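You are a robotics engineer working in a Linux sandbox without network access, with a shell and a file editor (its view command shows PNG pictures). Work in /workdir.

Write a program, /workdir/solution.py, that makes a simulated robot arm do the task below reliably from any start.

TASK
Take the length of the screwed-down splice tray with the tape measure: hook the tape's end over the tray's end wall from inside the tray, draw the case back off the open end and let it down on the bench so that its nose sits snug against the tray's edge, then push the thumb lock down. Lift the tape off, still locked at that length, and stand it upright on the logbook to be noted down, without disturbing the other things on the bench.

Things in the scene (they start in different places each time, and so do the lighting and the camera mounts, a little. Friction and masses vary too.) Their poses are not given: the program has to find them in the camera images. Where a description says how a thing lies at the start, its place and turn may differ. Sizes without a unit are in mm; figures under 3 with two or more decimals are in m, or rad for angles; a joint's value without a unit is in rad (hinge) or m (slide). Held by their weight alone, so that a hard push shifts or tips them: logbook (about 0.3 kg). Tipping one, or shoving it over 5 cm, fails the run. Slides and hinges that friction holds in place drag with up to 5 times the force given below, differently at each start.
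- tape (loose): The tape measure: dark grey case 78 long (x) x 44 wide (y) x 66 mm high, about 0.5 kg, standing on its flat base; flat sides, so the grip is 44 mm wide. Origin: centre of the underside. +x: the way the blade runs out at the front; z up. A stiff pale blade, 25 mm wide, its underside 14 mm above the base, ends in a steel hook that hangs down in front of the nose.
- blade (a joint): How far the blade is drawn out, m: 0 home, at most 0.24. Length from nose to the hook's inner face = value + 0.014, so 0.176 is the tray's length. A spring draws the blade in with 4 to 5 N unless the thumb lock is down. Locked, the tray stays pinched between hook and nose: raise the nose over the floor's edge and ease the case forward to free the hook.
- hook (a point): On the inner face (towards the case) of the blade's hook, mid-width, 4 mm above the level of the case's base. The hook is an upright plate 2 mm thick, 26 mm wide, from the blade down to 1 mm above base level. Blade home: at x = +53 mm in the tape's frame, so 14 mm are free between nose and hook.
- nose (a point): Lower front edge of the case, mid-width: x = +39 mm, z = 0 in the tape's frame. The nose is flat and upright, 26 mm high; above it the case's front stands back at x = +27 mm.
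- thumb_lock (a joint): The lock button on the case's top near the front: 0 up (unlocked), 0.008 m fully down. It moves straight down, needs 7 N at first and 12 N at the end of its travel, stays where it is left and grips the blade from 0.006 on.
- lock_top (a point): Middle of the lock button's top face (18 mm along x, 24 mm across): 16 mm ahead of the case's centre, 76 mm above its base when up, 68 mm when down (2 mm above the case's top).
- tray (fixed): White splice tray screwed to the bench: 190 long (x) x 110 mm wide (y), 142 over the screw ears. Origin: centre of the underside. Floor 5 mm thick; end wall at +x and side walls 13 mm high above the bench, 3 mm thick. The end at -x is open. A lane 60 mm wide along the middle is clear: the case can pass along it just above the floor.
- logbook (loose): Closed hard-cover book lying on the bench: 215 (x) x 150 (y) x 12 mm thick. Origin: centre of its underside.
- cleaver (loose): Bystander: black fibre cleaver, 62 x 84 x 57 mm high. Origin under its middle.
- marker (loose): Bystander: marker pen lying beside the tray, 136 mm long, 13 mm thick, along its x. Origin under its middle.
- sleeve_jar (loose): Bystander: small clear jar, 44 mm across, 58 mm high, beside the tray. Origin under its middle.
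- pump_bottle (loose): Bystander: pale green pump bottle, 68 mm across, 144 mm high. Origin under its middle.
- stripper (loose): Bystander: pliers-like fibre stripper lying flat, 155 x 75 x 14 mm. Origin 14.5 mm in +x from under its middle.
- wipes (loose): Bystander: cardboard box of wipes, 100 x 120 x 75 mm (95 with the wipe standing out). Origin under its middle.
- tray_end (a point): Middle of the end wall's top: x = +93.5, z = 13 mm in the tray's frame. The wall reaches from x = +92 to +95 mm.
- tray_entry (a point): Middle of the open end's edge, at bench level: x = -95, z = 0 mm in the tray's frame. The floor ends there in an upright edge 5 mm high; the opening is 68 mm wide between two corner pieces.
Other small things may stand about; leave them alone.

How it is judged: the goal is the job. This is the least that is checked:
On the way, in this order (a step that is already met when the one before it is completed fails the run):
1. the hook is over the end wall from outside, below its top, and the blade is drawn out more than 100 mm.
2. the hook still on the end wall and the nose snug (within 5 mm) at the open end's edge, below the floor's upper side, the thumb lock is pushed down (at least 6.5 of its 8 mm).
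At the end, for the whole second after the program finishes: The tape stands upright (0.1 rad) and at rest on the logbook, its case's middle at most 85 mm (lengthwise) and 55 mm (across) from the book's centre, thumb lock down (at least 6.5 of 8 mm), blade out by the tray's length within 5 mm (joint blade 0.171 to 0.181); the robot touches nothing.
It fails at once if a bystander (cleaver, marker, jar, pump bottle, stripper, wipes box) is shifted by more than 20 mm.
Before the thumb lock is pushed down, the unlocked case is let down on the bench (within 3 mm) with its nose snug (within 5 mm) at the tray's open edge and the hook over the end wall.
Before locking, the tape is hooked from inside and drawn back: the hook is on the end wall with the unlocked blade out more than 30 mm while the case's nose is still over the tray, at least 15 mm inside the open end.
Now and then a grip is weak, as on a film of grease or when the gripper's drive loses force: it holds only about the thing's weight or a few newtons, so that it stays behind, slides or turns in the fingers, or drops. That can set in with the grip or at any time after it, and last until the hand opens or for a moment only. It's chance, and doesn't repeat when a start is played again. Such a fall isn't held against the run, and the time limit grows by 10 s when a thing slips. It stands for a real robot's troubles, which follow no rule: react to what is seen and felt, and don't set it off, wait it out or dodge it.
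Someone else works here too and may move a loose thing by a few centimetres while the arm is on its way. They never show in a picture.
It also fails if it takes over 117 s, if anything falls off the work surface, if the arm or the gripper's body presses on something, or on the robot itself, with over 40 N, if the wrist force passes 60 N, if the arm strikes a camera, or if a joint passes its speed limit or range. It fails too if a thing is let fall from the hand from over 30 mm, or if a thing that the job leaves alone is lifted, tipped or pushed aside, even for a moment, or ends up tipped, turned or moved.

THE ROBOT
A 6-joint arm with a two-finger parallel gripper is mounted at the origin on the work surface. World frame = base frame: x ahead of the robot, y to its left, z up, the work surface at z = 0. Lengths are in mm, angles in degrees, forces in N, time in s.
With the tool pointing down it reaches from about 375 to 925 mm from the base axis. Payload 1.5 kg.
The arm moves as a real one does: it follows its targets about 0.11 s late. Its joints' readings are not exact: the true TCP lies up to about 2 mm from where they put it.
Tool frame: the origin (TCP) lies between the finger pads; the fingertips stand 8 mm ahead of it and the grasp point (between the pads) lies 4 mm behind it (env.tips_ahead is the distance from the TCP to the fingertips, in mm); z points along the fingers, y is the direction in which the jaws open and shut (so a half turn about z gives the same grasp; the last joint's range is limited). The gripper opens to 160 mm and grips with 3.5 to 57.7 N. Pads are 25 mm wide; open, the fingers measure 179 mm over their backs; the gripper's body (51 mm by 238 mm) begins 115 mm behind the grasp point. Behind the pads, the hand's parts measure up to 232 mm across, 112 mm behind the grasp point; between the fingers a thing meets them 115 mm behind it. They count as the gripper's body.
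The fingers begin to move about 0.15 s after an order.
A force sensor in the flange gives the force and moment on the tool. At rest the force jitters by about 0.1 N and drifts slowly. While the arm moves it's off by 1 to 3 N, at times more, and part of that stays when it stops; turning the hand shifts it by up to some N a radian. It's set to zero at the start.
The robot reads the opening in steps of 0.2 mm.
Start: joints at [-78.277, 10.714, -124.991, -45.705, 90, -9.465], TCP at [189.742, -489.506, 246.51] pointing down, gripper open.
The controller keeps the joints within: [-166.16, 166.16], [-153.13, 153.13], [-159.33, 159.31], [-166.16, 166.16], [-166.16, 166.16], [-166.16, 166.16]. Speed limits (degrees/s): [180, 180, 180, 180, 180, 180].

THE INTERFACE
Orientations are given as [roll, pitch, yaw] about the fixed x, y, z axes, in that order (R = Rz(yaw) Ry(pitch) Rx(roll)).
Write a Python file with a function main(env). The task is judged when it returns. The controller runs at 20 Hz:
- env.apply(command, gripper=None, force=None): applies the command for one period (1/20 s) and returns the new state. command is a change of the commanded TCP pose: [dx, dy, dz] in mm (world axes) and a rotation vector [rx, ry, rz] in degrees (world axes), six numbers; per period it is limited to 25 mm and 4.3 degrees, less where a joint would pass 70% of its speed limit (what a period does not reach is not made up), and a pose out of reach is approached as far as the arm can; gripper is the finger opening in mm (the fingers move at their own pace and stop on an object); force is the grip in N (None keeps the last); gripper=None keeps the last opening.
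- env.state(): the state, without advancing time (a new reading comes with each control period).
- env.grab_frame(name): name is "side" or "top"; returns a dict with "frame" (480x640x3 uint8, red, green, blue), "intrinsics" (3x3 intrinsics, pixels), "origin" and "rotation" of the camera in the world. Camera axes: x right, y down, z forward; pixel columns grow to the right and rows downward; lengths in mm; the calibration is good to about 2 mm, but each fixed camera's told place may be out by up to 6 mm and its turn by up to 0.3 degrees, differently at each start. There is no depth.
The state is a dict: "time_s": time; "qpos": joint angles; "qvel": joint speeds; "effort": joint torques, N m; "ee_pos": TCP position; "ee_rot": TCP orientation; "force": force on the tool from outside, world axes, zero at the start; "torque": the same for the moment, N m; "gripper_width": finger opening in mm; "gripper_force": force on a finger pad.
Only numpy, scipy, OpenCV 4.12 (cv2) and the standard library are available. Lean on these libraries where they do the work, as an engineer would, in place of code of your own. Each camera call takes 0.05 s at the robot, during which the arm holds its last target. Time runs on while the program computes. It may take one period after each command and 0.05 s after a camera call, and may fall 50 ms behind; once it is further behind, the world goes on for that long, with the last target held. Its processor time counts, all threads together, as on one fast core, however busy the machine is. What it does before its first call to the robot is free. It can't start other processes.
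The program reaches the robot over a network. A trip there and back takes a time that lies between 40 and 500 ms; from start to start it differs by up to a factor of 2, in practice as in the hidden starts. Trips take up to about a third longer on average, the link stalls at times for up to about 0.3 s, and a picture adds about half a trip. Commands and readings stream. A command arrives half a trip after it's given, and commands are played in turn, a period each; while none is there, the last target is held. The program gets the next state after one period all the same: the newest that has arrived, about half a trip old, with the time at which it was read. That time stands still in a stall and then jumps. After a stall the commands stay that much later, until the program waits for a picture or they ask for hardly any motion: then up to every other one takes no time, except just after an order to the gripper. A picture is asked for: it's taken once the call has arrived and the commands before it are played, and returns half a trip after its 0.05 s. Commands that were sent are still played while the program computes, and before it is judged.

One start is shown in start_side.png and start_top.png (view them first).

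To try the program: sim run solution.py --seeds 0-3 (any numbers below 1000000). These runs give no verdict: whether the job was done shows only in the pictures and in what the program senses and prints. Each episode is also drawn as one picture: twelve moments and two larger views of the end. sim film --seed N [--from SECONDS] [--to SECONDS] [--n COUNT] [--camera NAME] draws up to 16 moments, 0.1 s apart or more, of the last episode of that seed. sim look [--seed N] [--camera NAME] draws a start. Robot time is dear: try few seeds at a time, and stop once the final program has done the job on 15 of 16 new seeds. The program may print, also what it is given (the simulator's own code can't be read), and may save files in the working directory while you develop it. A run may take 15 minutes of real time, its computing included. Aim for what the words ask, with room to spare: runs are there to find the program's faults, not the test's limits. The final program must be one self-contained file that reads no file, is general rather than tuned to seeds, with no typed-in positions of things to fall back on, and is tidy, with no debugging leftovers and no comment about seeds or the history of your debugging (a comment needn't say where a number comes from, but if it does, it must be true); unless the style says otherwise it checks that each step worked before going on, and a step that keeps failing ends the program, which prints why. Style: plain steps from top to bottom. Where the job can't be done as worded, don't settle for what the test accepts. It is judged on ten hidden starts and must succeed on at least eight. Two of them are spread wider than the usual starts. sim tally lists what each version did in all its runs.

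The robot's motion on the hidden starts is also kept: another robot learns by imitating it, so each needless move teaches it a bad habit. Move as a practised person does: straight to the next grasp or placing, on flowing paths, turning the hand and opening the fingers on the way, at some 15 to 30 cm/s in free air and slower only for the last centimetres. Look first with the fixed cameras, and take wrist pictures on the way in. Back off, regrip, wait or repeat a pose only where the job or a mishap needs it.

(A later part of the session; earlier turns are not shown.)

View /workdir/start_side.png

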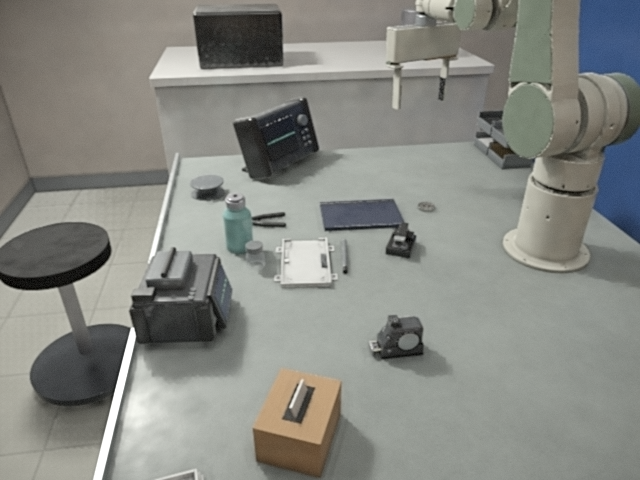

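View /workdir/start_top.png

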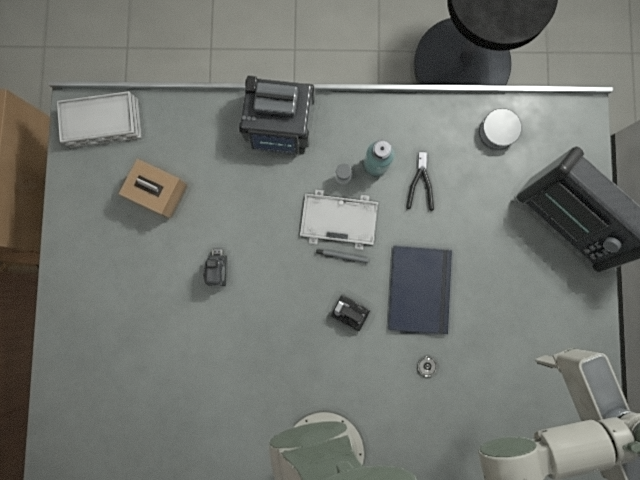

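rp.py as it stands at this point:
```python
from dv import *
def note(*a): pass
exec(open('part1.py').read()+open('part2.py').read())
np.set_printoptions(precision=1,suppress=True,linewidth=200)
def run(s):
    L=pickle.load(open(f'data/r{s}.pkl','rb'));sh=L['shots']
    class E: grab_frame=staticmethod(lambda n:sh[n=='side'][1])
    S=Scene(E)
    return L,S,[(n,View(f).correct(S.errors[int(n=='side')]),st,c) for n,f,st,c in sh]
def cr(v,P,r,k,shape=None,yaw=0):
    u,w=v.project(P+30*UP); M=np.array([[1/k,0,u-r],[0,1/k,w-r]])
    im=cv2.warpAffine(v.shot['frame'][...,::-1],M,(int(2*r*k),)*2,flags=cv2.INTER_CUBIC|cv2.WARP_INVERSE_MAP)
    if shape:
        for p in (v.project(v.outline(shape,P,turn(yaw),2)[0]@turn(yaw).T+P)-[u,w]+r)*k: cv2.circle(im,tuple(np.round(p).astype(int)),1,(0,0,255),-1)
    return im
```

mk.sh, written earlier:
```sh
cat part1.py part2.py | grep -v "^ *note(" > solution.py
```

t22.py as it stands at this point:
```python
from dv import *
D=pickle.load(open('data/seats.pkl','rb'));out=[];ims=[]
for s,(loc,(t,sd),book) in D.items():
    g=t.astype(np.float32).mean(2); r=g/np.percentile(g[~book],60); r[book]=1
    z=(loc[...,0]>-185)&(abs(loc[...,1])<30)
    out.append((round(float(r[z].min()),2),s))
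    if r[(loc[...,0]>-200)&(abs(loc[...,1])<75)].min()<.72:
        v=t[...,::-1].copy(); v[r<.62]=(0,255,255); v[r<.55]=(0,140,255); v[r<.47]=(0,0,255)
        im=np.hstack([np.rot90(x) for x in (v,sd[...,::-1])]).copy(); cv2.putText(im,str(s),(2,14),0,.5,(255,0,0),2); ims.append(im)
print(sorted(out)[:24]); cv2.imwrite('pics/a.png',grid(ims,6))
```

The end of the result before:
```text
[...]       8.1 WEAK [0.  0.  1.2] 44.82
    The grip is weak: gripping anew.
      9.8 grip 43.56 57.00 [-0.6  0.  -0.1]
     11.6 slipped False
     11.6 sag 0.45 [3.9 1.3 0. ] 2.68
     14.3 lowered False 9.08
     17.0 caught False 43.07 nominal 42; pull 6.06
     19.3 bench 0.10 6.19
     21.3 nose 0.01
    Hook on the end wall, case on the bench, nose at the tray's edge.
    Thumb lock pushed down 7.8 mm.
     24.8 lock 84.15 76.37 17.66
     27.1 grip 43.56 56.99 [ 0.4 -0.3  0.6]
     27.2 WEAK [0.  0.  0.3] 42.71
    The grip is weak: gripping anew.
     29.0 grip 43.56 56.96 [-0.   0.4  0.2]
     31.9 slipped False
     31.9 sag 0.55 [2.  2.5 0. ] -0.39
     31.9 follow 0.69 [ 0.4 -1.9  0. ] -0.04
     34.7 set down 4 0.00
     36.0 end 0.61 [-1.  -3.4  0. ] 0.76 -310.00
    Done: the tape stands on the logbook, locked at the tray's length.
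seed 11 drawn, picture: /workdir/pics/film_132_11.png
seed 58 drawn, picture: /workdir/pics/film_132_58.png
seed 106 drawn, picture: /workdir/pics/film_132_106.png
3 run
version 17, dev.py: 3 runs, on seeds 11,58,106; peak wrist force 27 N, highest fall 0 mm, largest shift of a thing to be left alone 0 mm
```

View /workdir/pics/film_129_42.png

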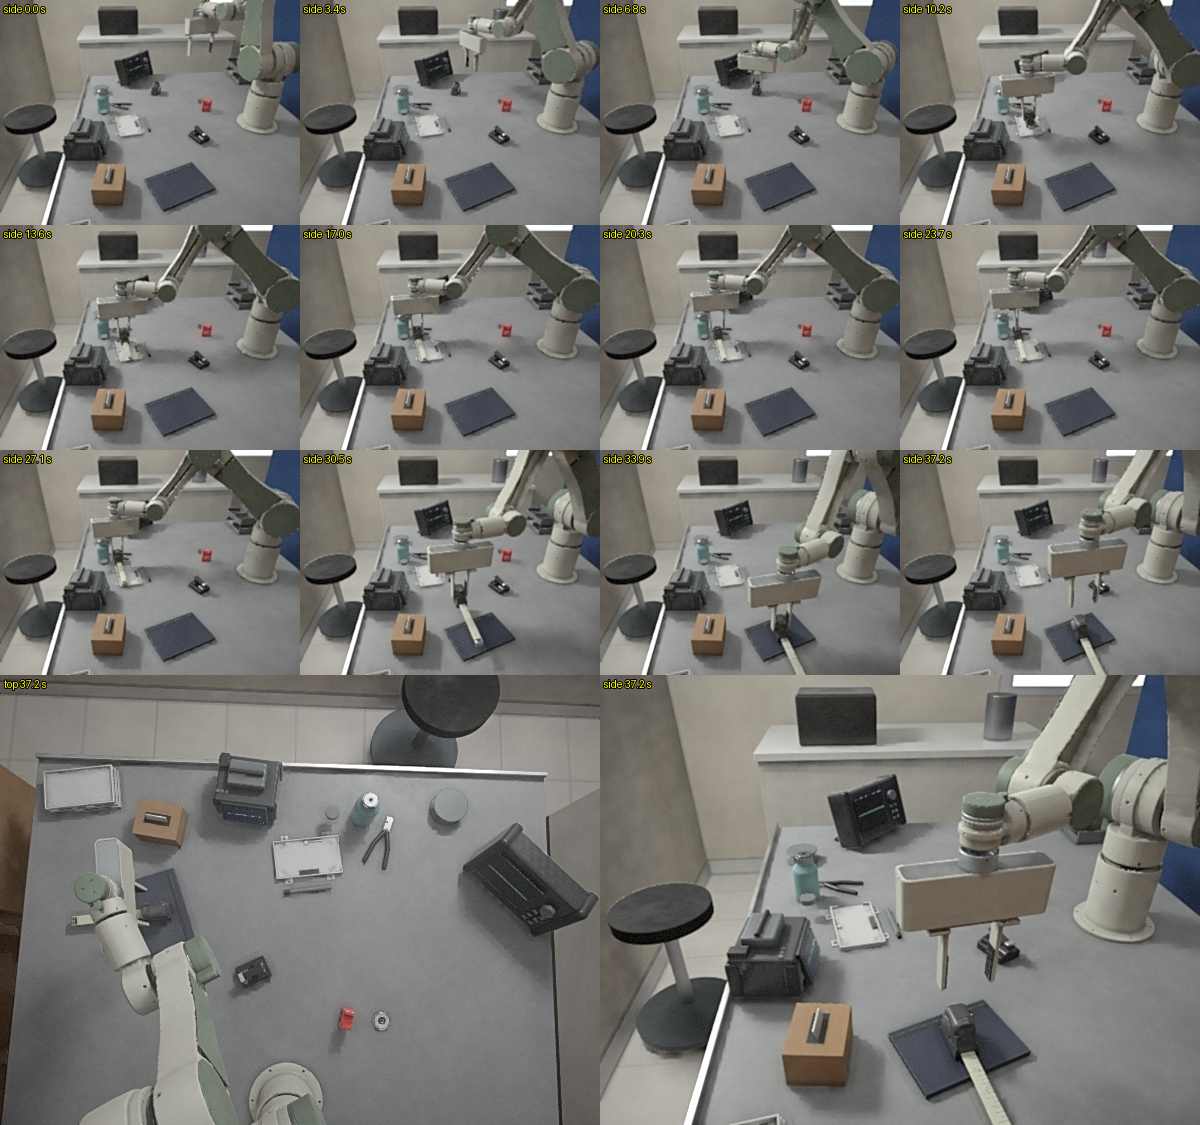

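```bash
cd /workdir; cat > t24.py <<'E'
from rp import *
ims=[]
for s in (11,42,58,103,106,213):
    L,S,V=run(s); n,v,st,c=V[-2] if V[-2][0]=='side' else V[-3]
    P=st['ee_pos']-36.6*UP
    f=best(match([v],HELD_LOCKED_TAPE,P,[st['ee_rot'][2]+k],6) for k in (0,180))
    yaw=min((st['ee_rot'][2]+k for k in (0,180)),key=lambda y:abs(wrap(y-f.yaw)))
    T=f.place+BLADE_TIP*ahead(yaw); r,k=30,7
    im=cr(v,T-15*UP,r,k); c0=v.project(T+15*UP)
    for d,col in ((-5,(0,0,255)),(5,(255,0,0))):
        a,b=((v.project(T+turn(yaw)@[d,y,15])-c0+r)*k for y in (-24,24))
        cv2.line(im,tuple(a.astype(int)),tuple(b.astype(int)),col,1)
    cv2.putText(im,str(s),(2,14),0,.5,(0,0,255),1); ims.append(im)
cv2.imwrite('pics/a.png',grid(ims,3))
E
python3 t24.py; bash mk.sh; python3 -m pyflakes solution.py; grep -n -i -e "note" -e seed solution.py; awk 'length>120' solution.py; sim run solution.py --seeds 300-307 > f3.txt; grep -v printed: f3.txt; cat ends.py
```

View /workdir/pics/a.png

```text
seed 300: ran (31.49 s, 0.83 s of it while the program computed)
  peaks (forces smoothed over 0.04 s; joint_speed as a share of its limit): {'wrist_N': 25.61, 'joint_speed': 0.19}; upsets: ['tape was moved 15 mm at 2.8 s']
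    Hook on the end wall, case on the bench, nose at the tray's edge.
    Thumb lock pushed down 7.7 mm.
    Done: the tape stands on the logbook, locked at the tray's length.
seed 301: ran (31.52 s, 0.9 s of it while the program computed)
  peaks (forces smoothed over 0.04 s; joint_speed as a share of its limit): {'wrist_N': 30.35, 'joint_speed': 0.21}; upsets: ['tape was moved 23 mm at 2.5 s']
    Hook on the end wall, case on the bench, nose at the tray's edge.
    Thumb lock pushed down 8.1 mm.
    Done: the tape stands on the logbook, locked at the tray's length.
seed 302: ran (31.86 s, 0.91 s of it while the program computed)
  peaks (forces smoothed over 0.04 s; joint_speed as a share of its limit): {'wrist_N': 23.39, 'joint_speed': 0.45}; upsets: ['tape was moved 35 mm at 2.4 s']
    Hook on the end wall, case on the bench, nose at the tray's edge.
    Thumb lock pushed down 7.7 mm.
    Done: the tape stands on the logbook, locked at the tray's length.
seed 303: ran (29.62 s, 0.84 s of it while the program computed)
  peaks (forces smoothed over 0.04 s; joint_speed as a share of its limit): {'wrist_N': 27.46, 'joint_speed': 0.5}
    Hook on the end wall, case on the bench, nose at the tray's edge.
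    Thumb lock pushed down 7.7 mm.
    Done: the tape stands on the logbook, locked at the tray's length.
seed 304: ran (33.57 s, 0.91 s of it while the program computed)
  peaks (forces smoothed over 0.04 s; joint_speed as a share of its limit): {'wrist_N': 25.48, 'joint_speed': 0.3}
    Hook on the end wall, case on the bench, nose at the tray's edge.
    Thumb lock pushed down 7.7 mm.
    Done: the tape stands on the logbook, locked at the tray's length.
seed 305: ran (33.04 s, 0.99 s of it while the program computed)
  peaks (forces smoothed over 0.04 s; joint_speed as a share of its limit): {'wrist_N': 27.02, 'joint_speed': 0.34}; upsets: ['tape was moved 32 mm at 2.6 s']
    Hook on the end wall, case on the bench, nose at the tray's edge.
    Thumb lock pushed down 7.8 mm.
    Done: the tape stands on the logbook, locked at the tray's length.
seed 306: ran (31.64 s, 0.82 s of it while the program computed)
  peaks (forces smoothed over 0.04 s; joint_speed as a share of its limit): {'wrist_N': 28.83, 'joint_speed': 0.32}; upsets: ['tape was moved 31 mm at 2.2 s']
    Hook on the end wall, case on the bench, nose at the tray's edge.
    Thumb lock pushed down 7.7 mm.
    Done: the tape stands on the logbook, locked at the tray's length.
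seed 307: ran (33.56 s, 0.84 s of it while the program computed)
  peaks (forces smoothed over 0.04 s; joint_speed as a share of its limit): {'wrist_N': 25.88, 'joint_speed': 0.32}
    Hook on the end wall, case on the bench, nose at the tray's edge.
    Thumb lock pushed down 7.8 mm.
    Done: the tape stands on the logbook, locked at the tray's length.
seed 300 drawn, picture: /workdir/pics/film_140_300.png
seed 301 drawn, picture: /workdir/pics/film_140_301.png
seed 302 drawn, picture: /workdir/pics/film_140_302.png
seed 303 drawn, picture: /workdir/pics/film_140_303.png
seed 304 drawn, picture: /workdir/pics/film_140_304.png
seed 305 drawn, picture: /workdir/pics/film_140_305.png
seed 306 drawn, picture: /workdir/pics/film_140_306.png
seed 307 drawn, picture: /workdir/pics/film_140_307.png
8 run
from dv import *
import re,sys
fs=re.findall(r'picture: (\S+)',open(sys.argv[1]).read())
cv2.imwrite(sys.argv[2],grid([cv2.resize(cv2.imread(f)[675:],None,fx=.83,fy=.83,interpolation=cv2.INTER_AREA) for f in fs],2))
```

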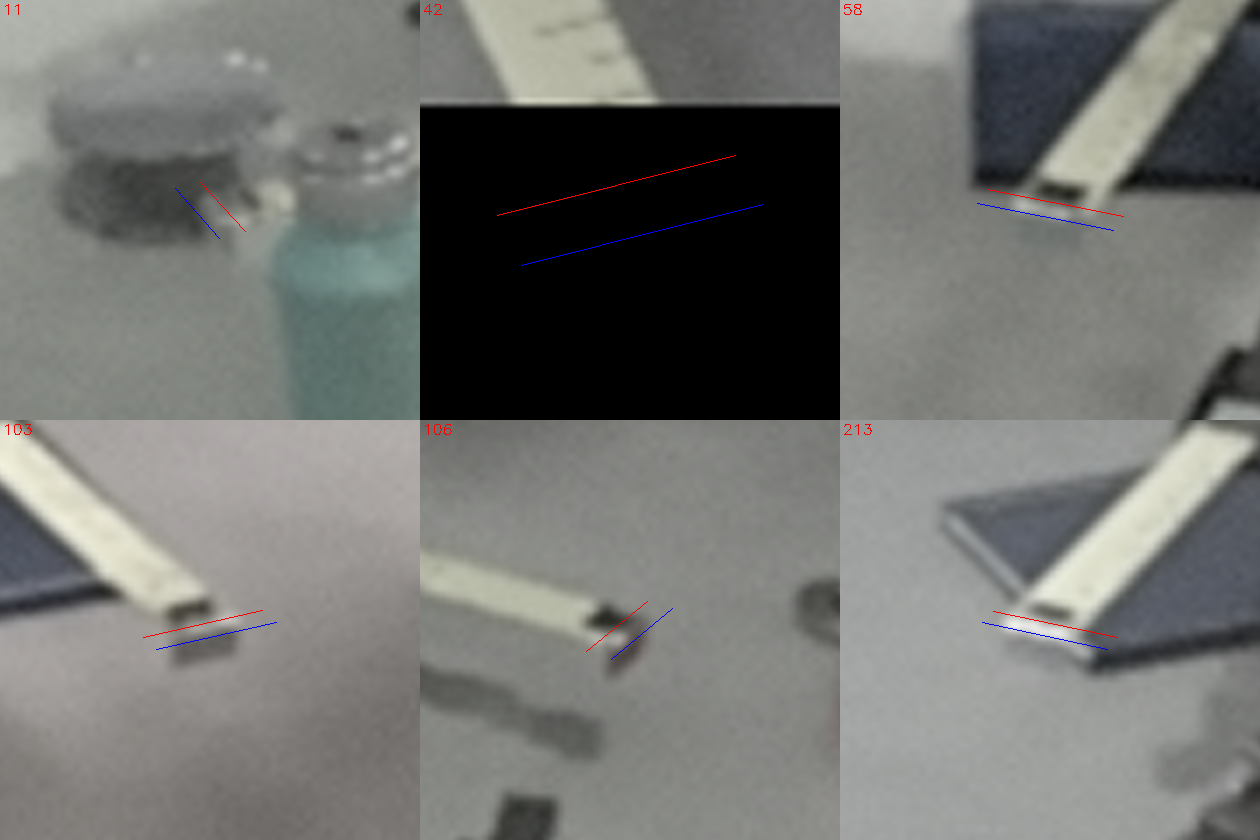

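```bash
cd /workdir; sim run solution.py --seeds 308-315 > f4.txt; grep -v -e printed: -e drawn f4.txt | sed 's/peaks (.*limit)//'; python3 ends.py f3.txt pics/a.png; python3 ends.py f4.txt pics/b.png; sim tally
```

View /workdir/pics/a.png

View /workdir/pics/b.png

```text
seed 308: ran (31.49 s, 0.83 s of it while the program computed)
  : {'wrist_N': 24.35, 'joint_speed': 0.27}; upsets: ['tape was moved 21 mm at 4.2 s']
    Hook on the end wall, case on the bench, nose at the tray's edge.
    Thumb lock pushed down 7.8 mm.
    Done: the tape stands on the logbook, locked at the tray's length.
seed 309: ran (35.66 s, 0.92 s of it while the program computed)
  : {'wrist_N': 33.92, 'joint_speed': 0.28}
    Hook on the end wall, case on the bench, nose at the tray's edge.
    Thumb lock pushed down 7.3 mm.
    Done: the tape stands on the logbook, locked at the tray's length.
seed 310: ran (32.54 s, 0.88 s of it while the program computed)
  : {'wrist_N': 24.58, 'joint_speed': 0.54}
    Hook on the end wall, case on the bench, nose at the tray's edge.
    Thumb lock pushed down 7.7 mm.
    Done: the tape stands on the logbook, locked at the tray's length.
seed 311: ran (32.41 s, 1.01 s of it while the program computed)
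  : {'wrist_N': 27.06, 'joint_speed': 0.53}
    Hook on the end wall, case on the bench, nose at the tray's edge.
    Thumb lock pushed down 7.9 mm.
    Done: the tape stands on the logbook, locked at the tray's length.
seed 312: ran (33.05 s, 0.88 s of it while the program computed)
  : {'wrist_N': 29.48, 'joint_speed': 0.35}; upsets: ['tape was moved 31 mm at 3.5 s']
    Hook on the end wall, case on the bench, nose at the tray's edge.
    Thumb lock pushed down 7.9 mm.
    Done: the tape stands on the logbook, locked at the tray's length.
seed 313: ran (44.08 s, 0.93 s of it while the program computed)
  : {'wrist_N': 27.61, 'joint_speed': 0.49}; upsets: ['tape was moved 16 mm at 2.7 s']
    The hook did not hold: gripping anew.
    Hook on the end wall, case on the bench, nose at the tray's edge.
    Thumb lock pushed down 7.8 mm.
    Done: the tape stands on the logbook, locked at the tray's length.
seed 314: ran (31.03 s, 0.89 s of it while the program computed)
  : {'wrist_N': 33.45, 'joint_speed': 0.32}; upsets: ['tape was moved 18 mm at 2.6 s']
    Hook on the end wall, case on the bench, nose at the tray's edge.
    Thumb lock pushed down 7.9 mm.
    Done: the tape stands on the logbook, locked at the tray's length.
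seed 315: ran (32.29 s, 0.88 s of it while the program computed)
  : {'wrist_N': 24.41, 'joint_speed': 0.28}
    Hook on the end wall, case on the bench, nose at the tray's edge.
    Thumb lock pushed down 7.8 mm.
    Done: the tape stands on the logbook, locked at the tray's length.
8 run
versions 1-6: 74 runs
version 7, dev.py: 4 runs, on seeds 5-8; peak wrist force 20 N, highest fall 0 mm, largest shift of a thing to be left alone 0 mm
version 8, dev.py: 2 runs, on seeds 9-10; peak wrist force 22 N, highest fall 0 mm, largest shift of a thing to be left alone 0 mm
version 9, dev.py: 8 runs, on seeds 11,13,21,23,27,30,34,37; peak wrist force 24 N, highest fall 0 mm, largest shift of a thing to be left alone 20 mm
version 10, dev.py: 8 runs, on seeds 21,30,100-105; peak wrist force 54 N, highest fall 1 mm, largest shift of a thing to be left alone 22 mm
version 11, dev.py: 8 runs, on seeds 101,105-111; peak wrist force 33 N, highest fall 0 mm, largest shift of a thing to be left alone 29 mm
version 12, dev.py: 4 runs, on seeds 112-115; peak wrist force 28 N, highest fall 0 mm, largest shift of a thing to be left alone 0 mm
version 13, dev.py: 1 runs, on seeds 112; peak wrist force 33 N, highest fall 1 mm, largest shift of a thing to be left alone 0 mm
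version 14, dev.py: 1 runs, on seeds 112; peak wrist force 22 N, highest fall 0 mm, largest shift of a thing to be left alone 0 mm
version 15, solution.py: 16 runs, on seeds 200-215; peak wrist force 34 N, highest fall 1 mm, largest shift of a thing to be left alone 0 mm
version 16, dev.py: 3 runs, on seeds 42,103,213; peak wrist force 34 N, highest fall 0 mm, largest shift of a thing to be left alone 0 mm
version 17, dev.py: 3 runs, on seeds 11,58,106; peak wrist force 27 N, highest fall 0 mm, largest shift of a thing to be left alone 0 mm
version 18, solution.py as it stands: 16 runs, on seeds 300-315; peak wrist force 34 N, highest fall 0 mm, largest shift of a thing to be left alone 0 mm
```

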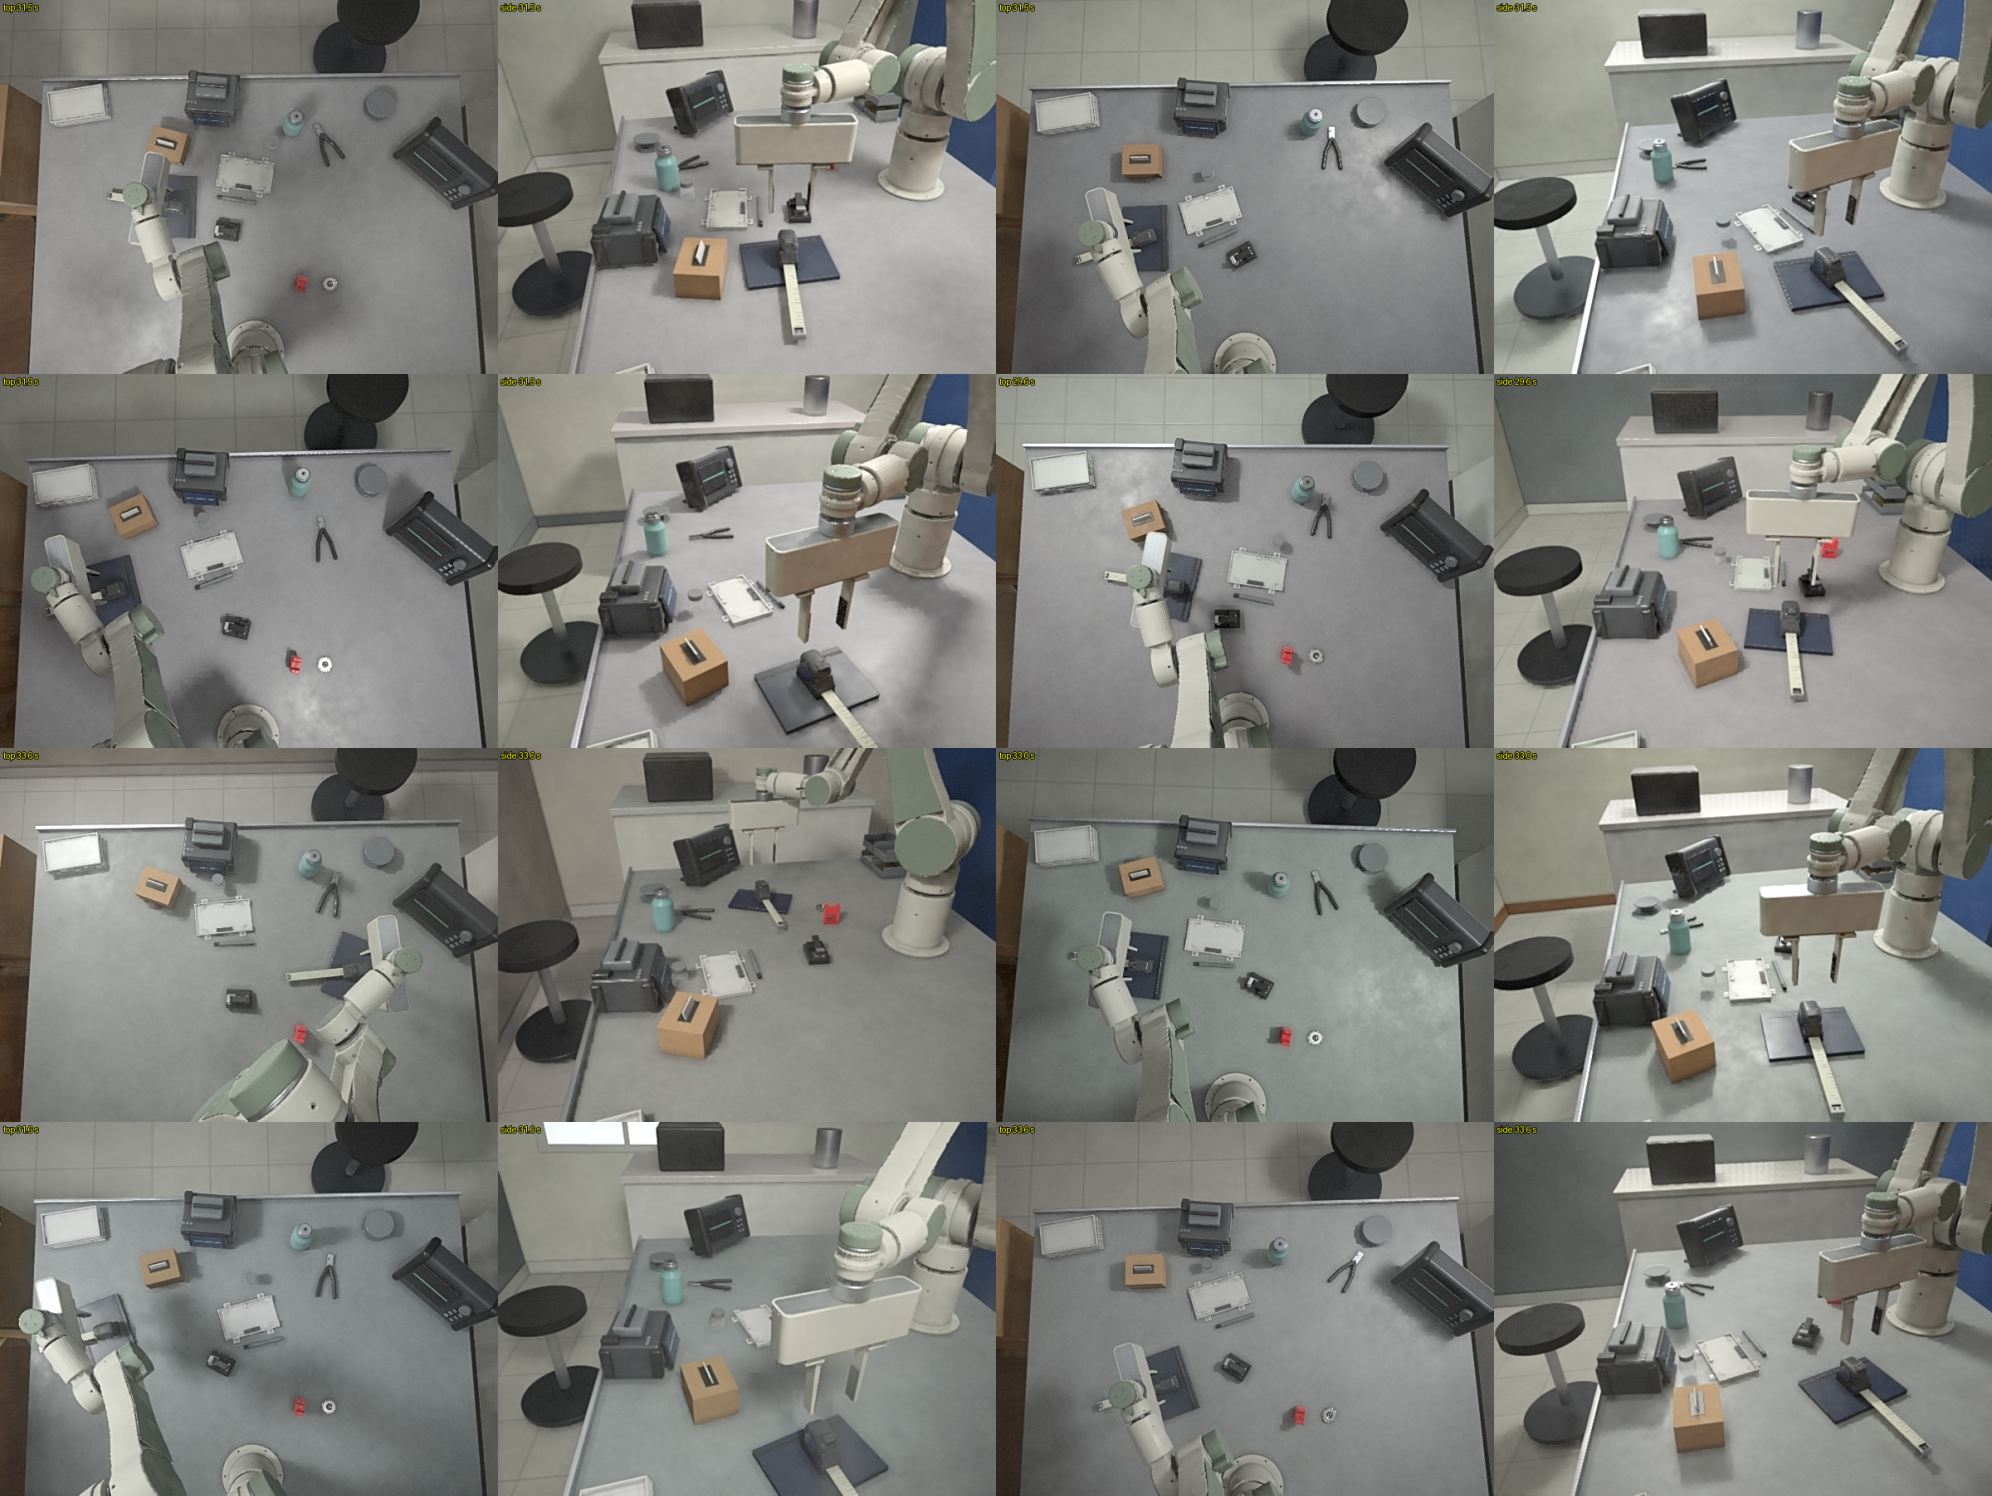

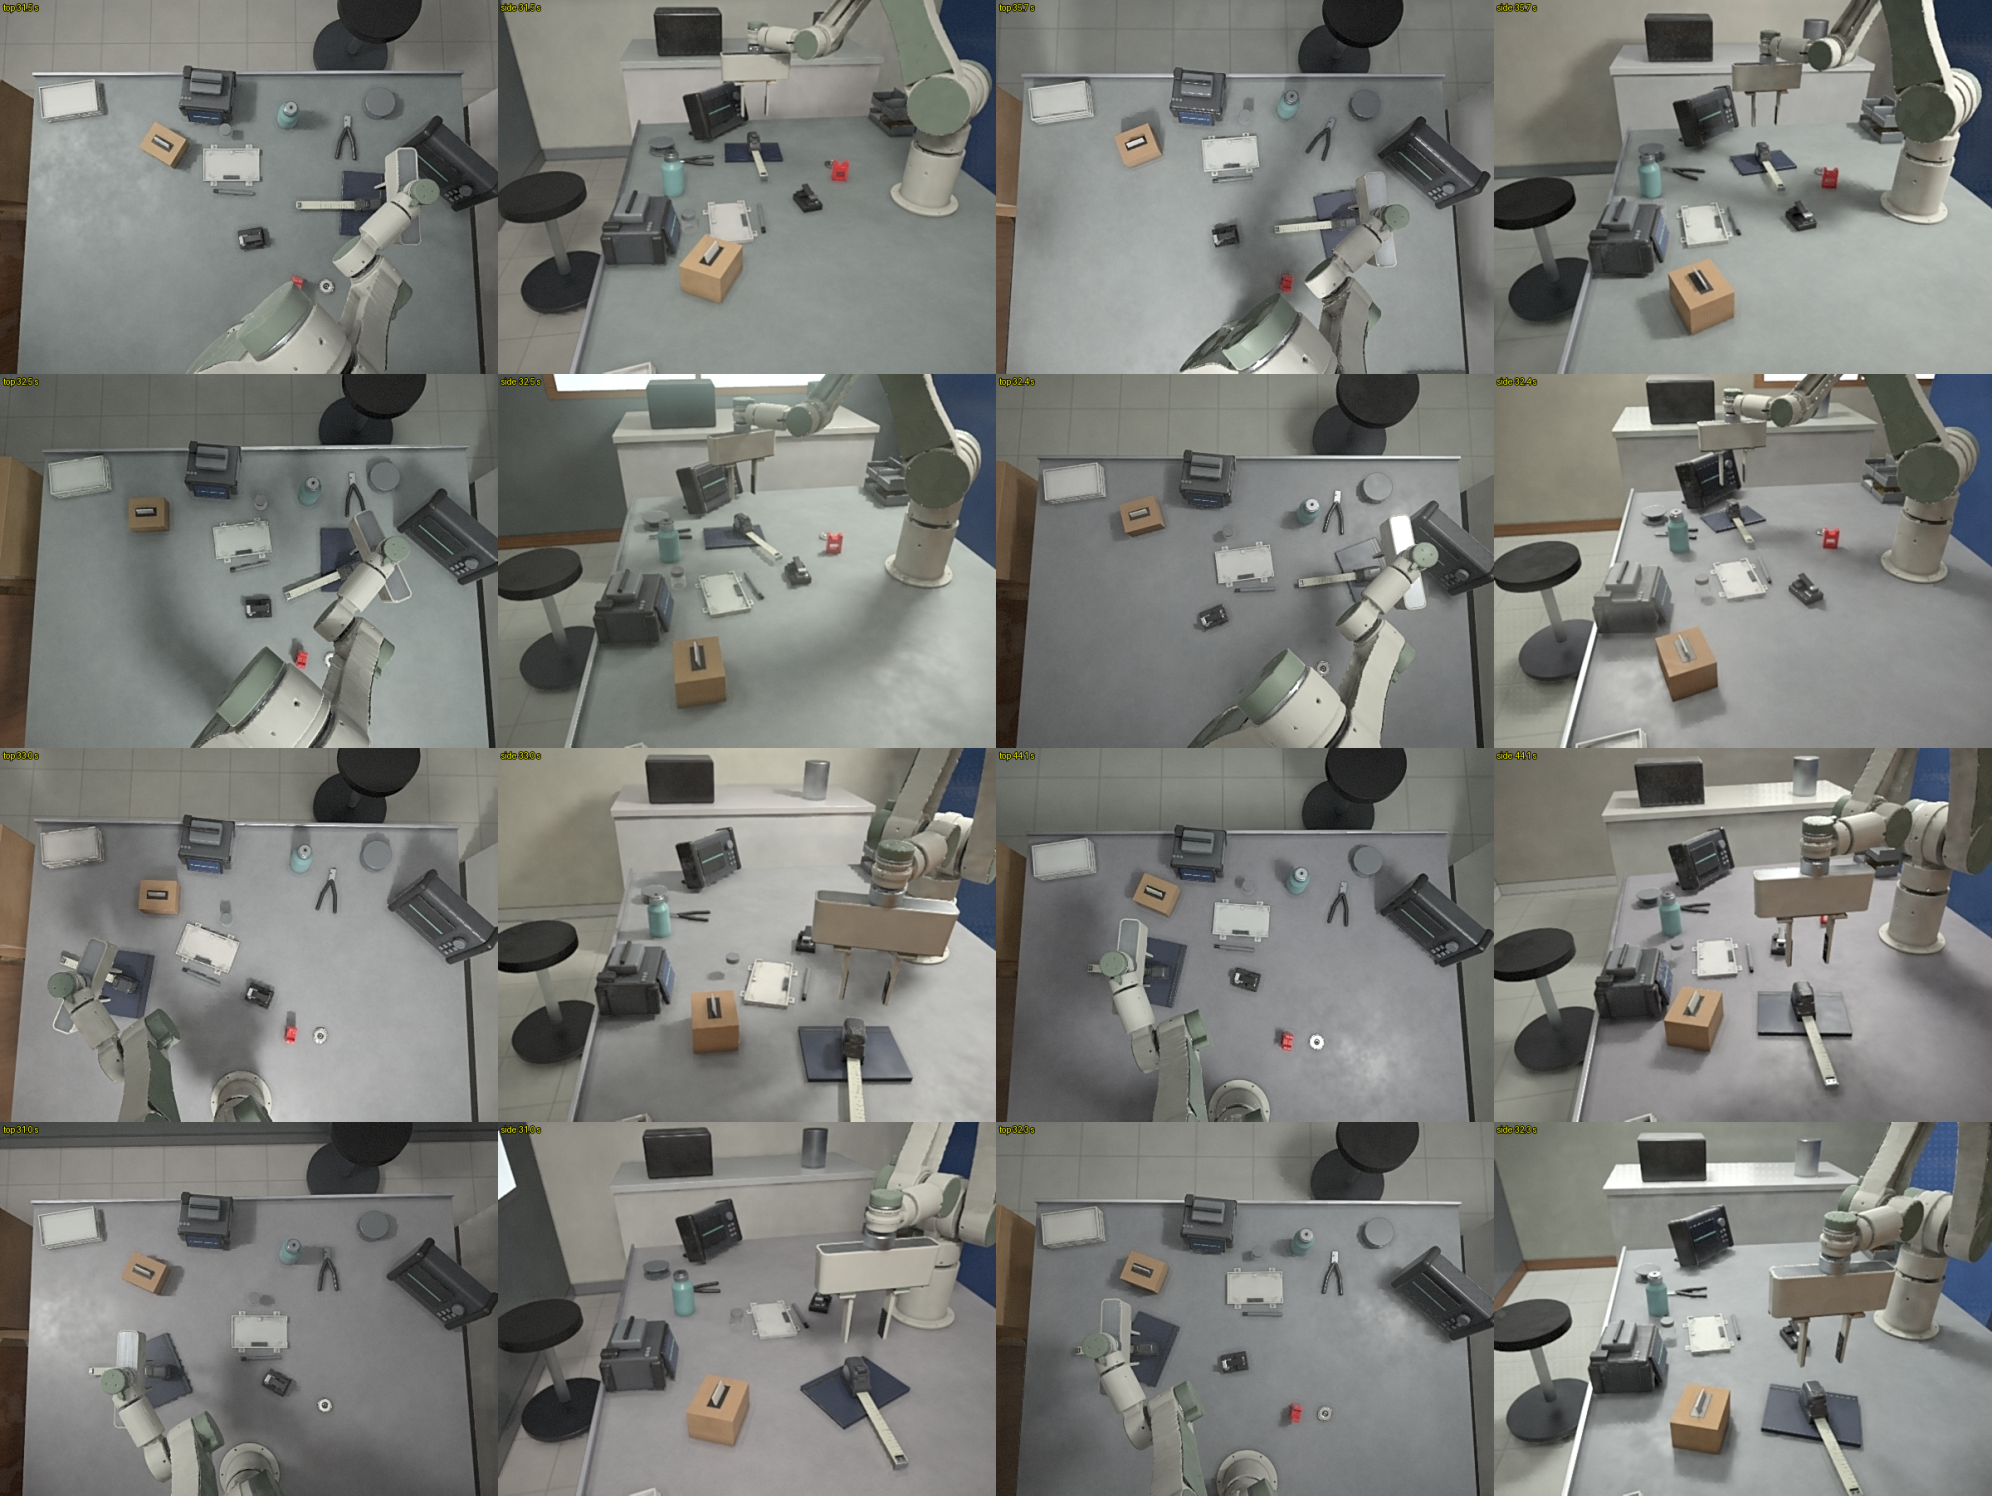

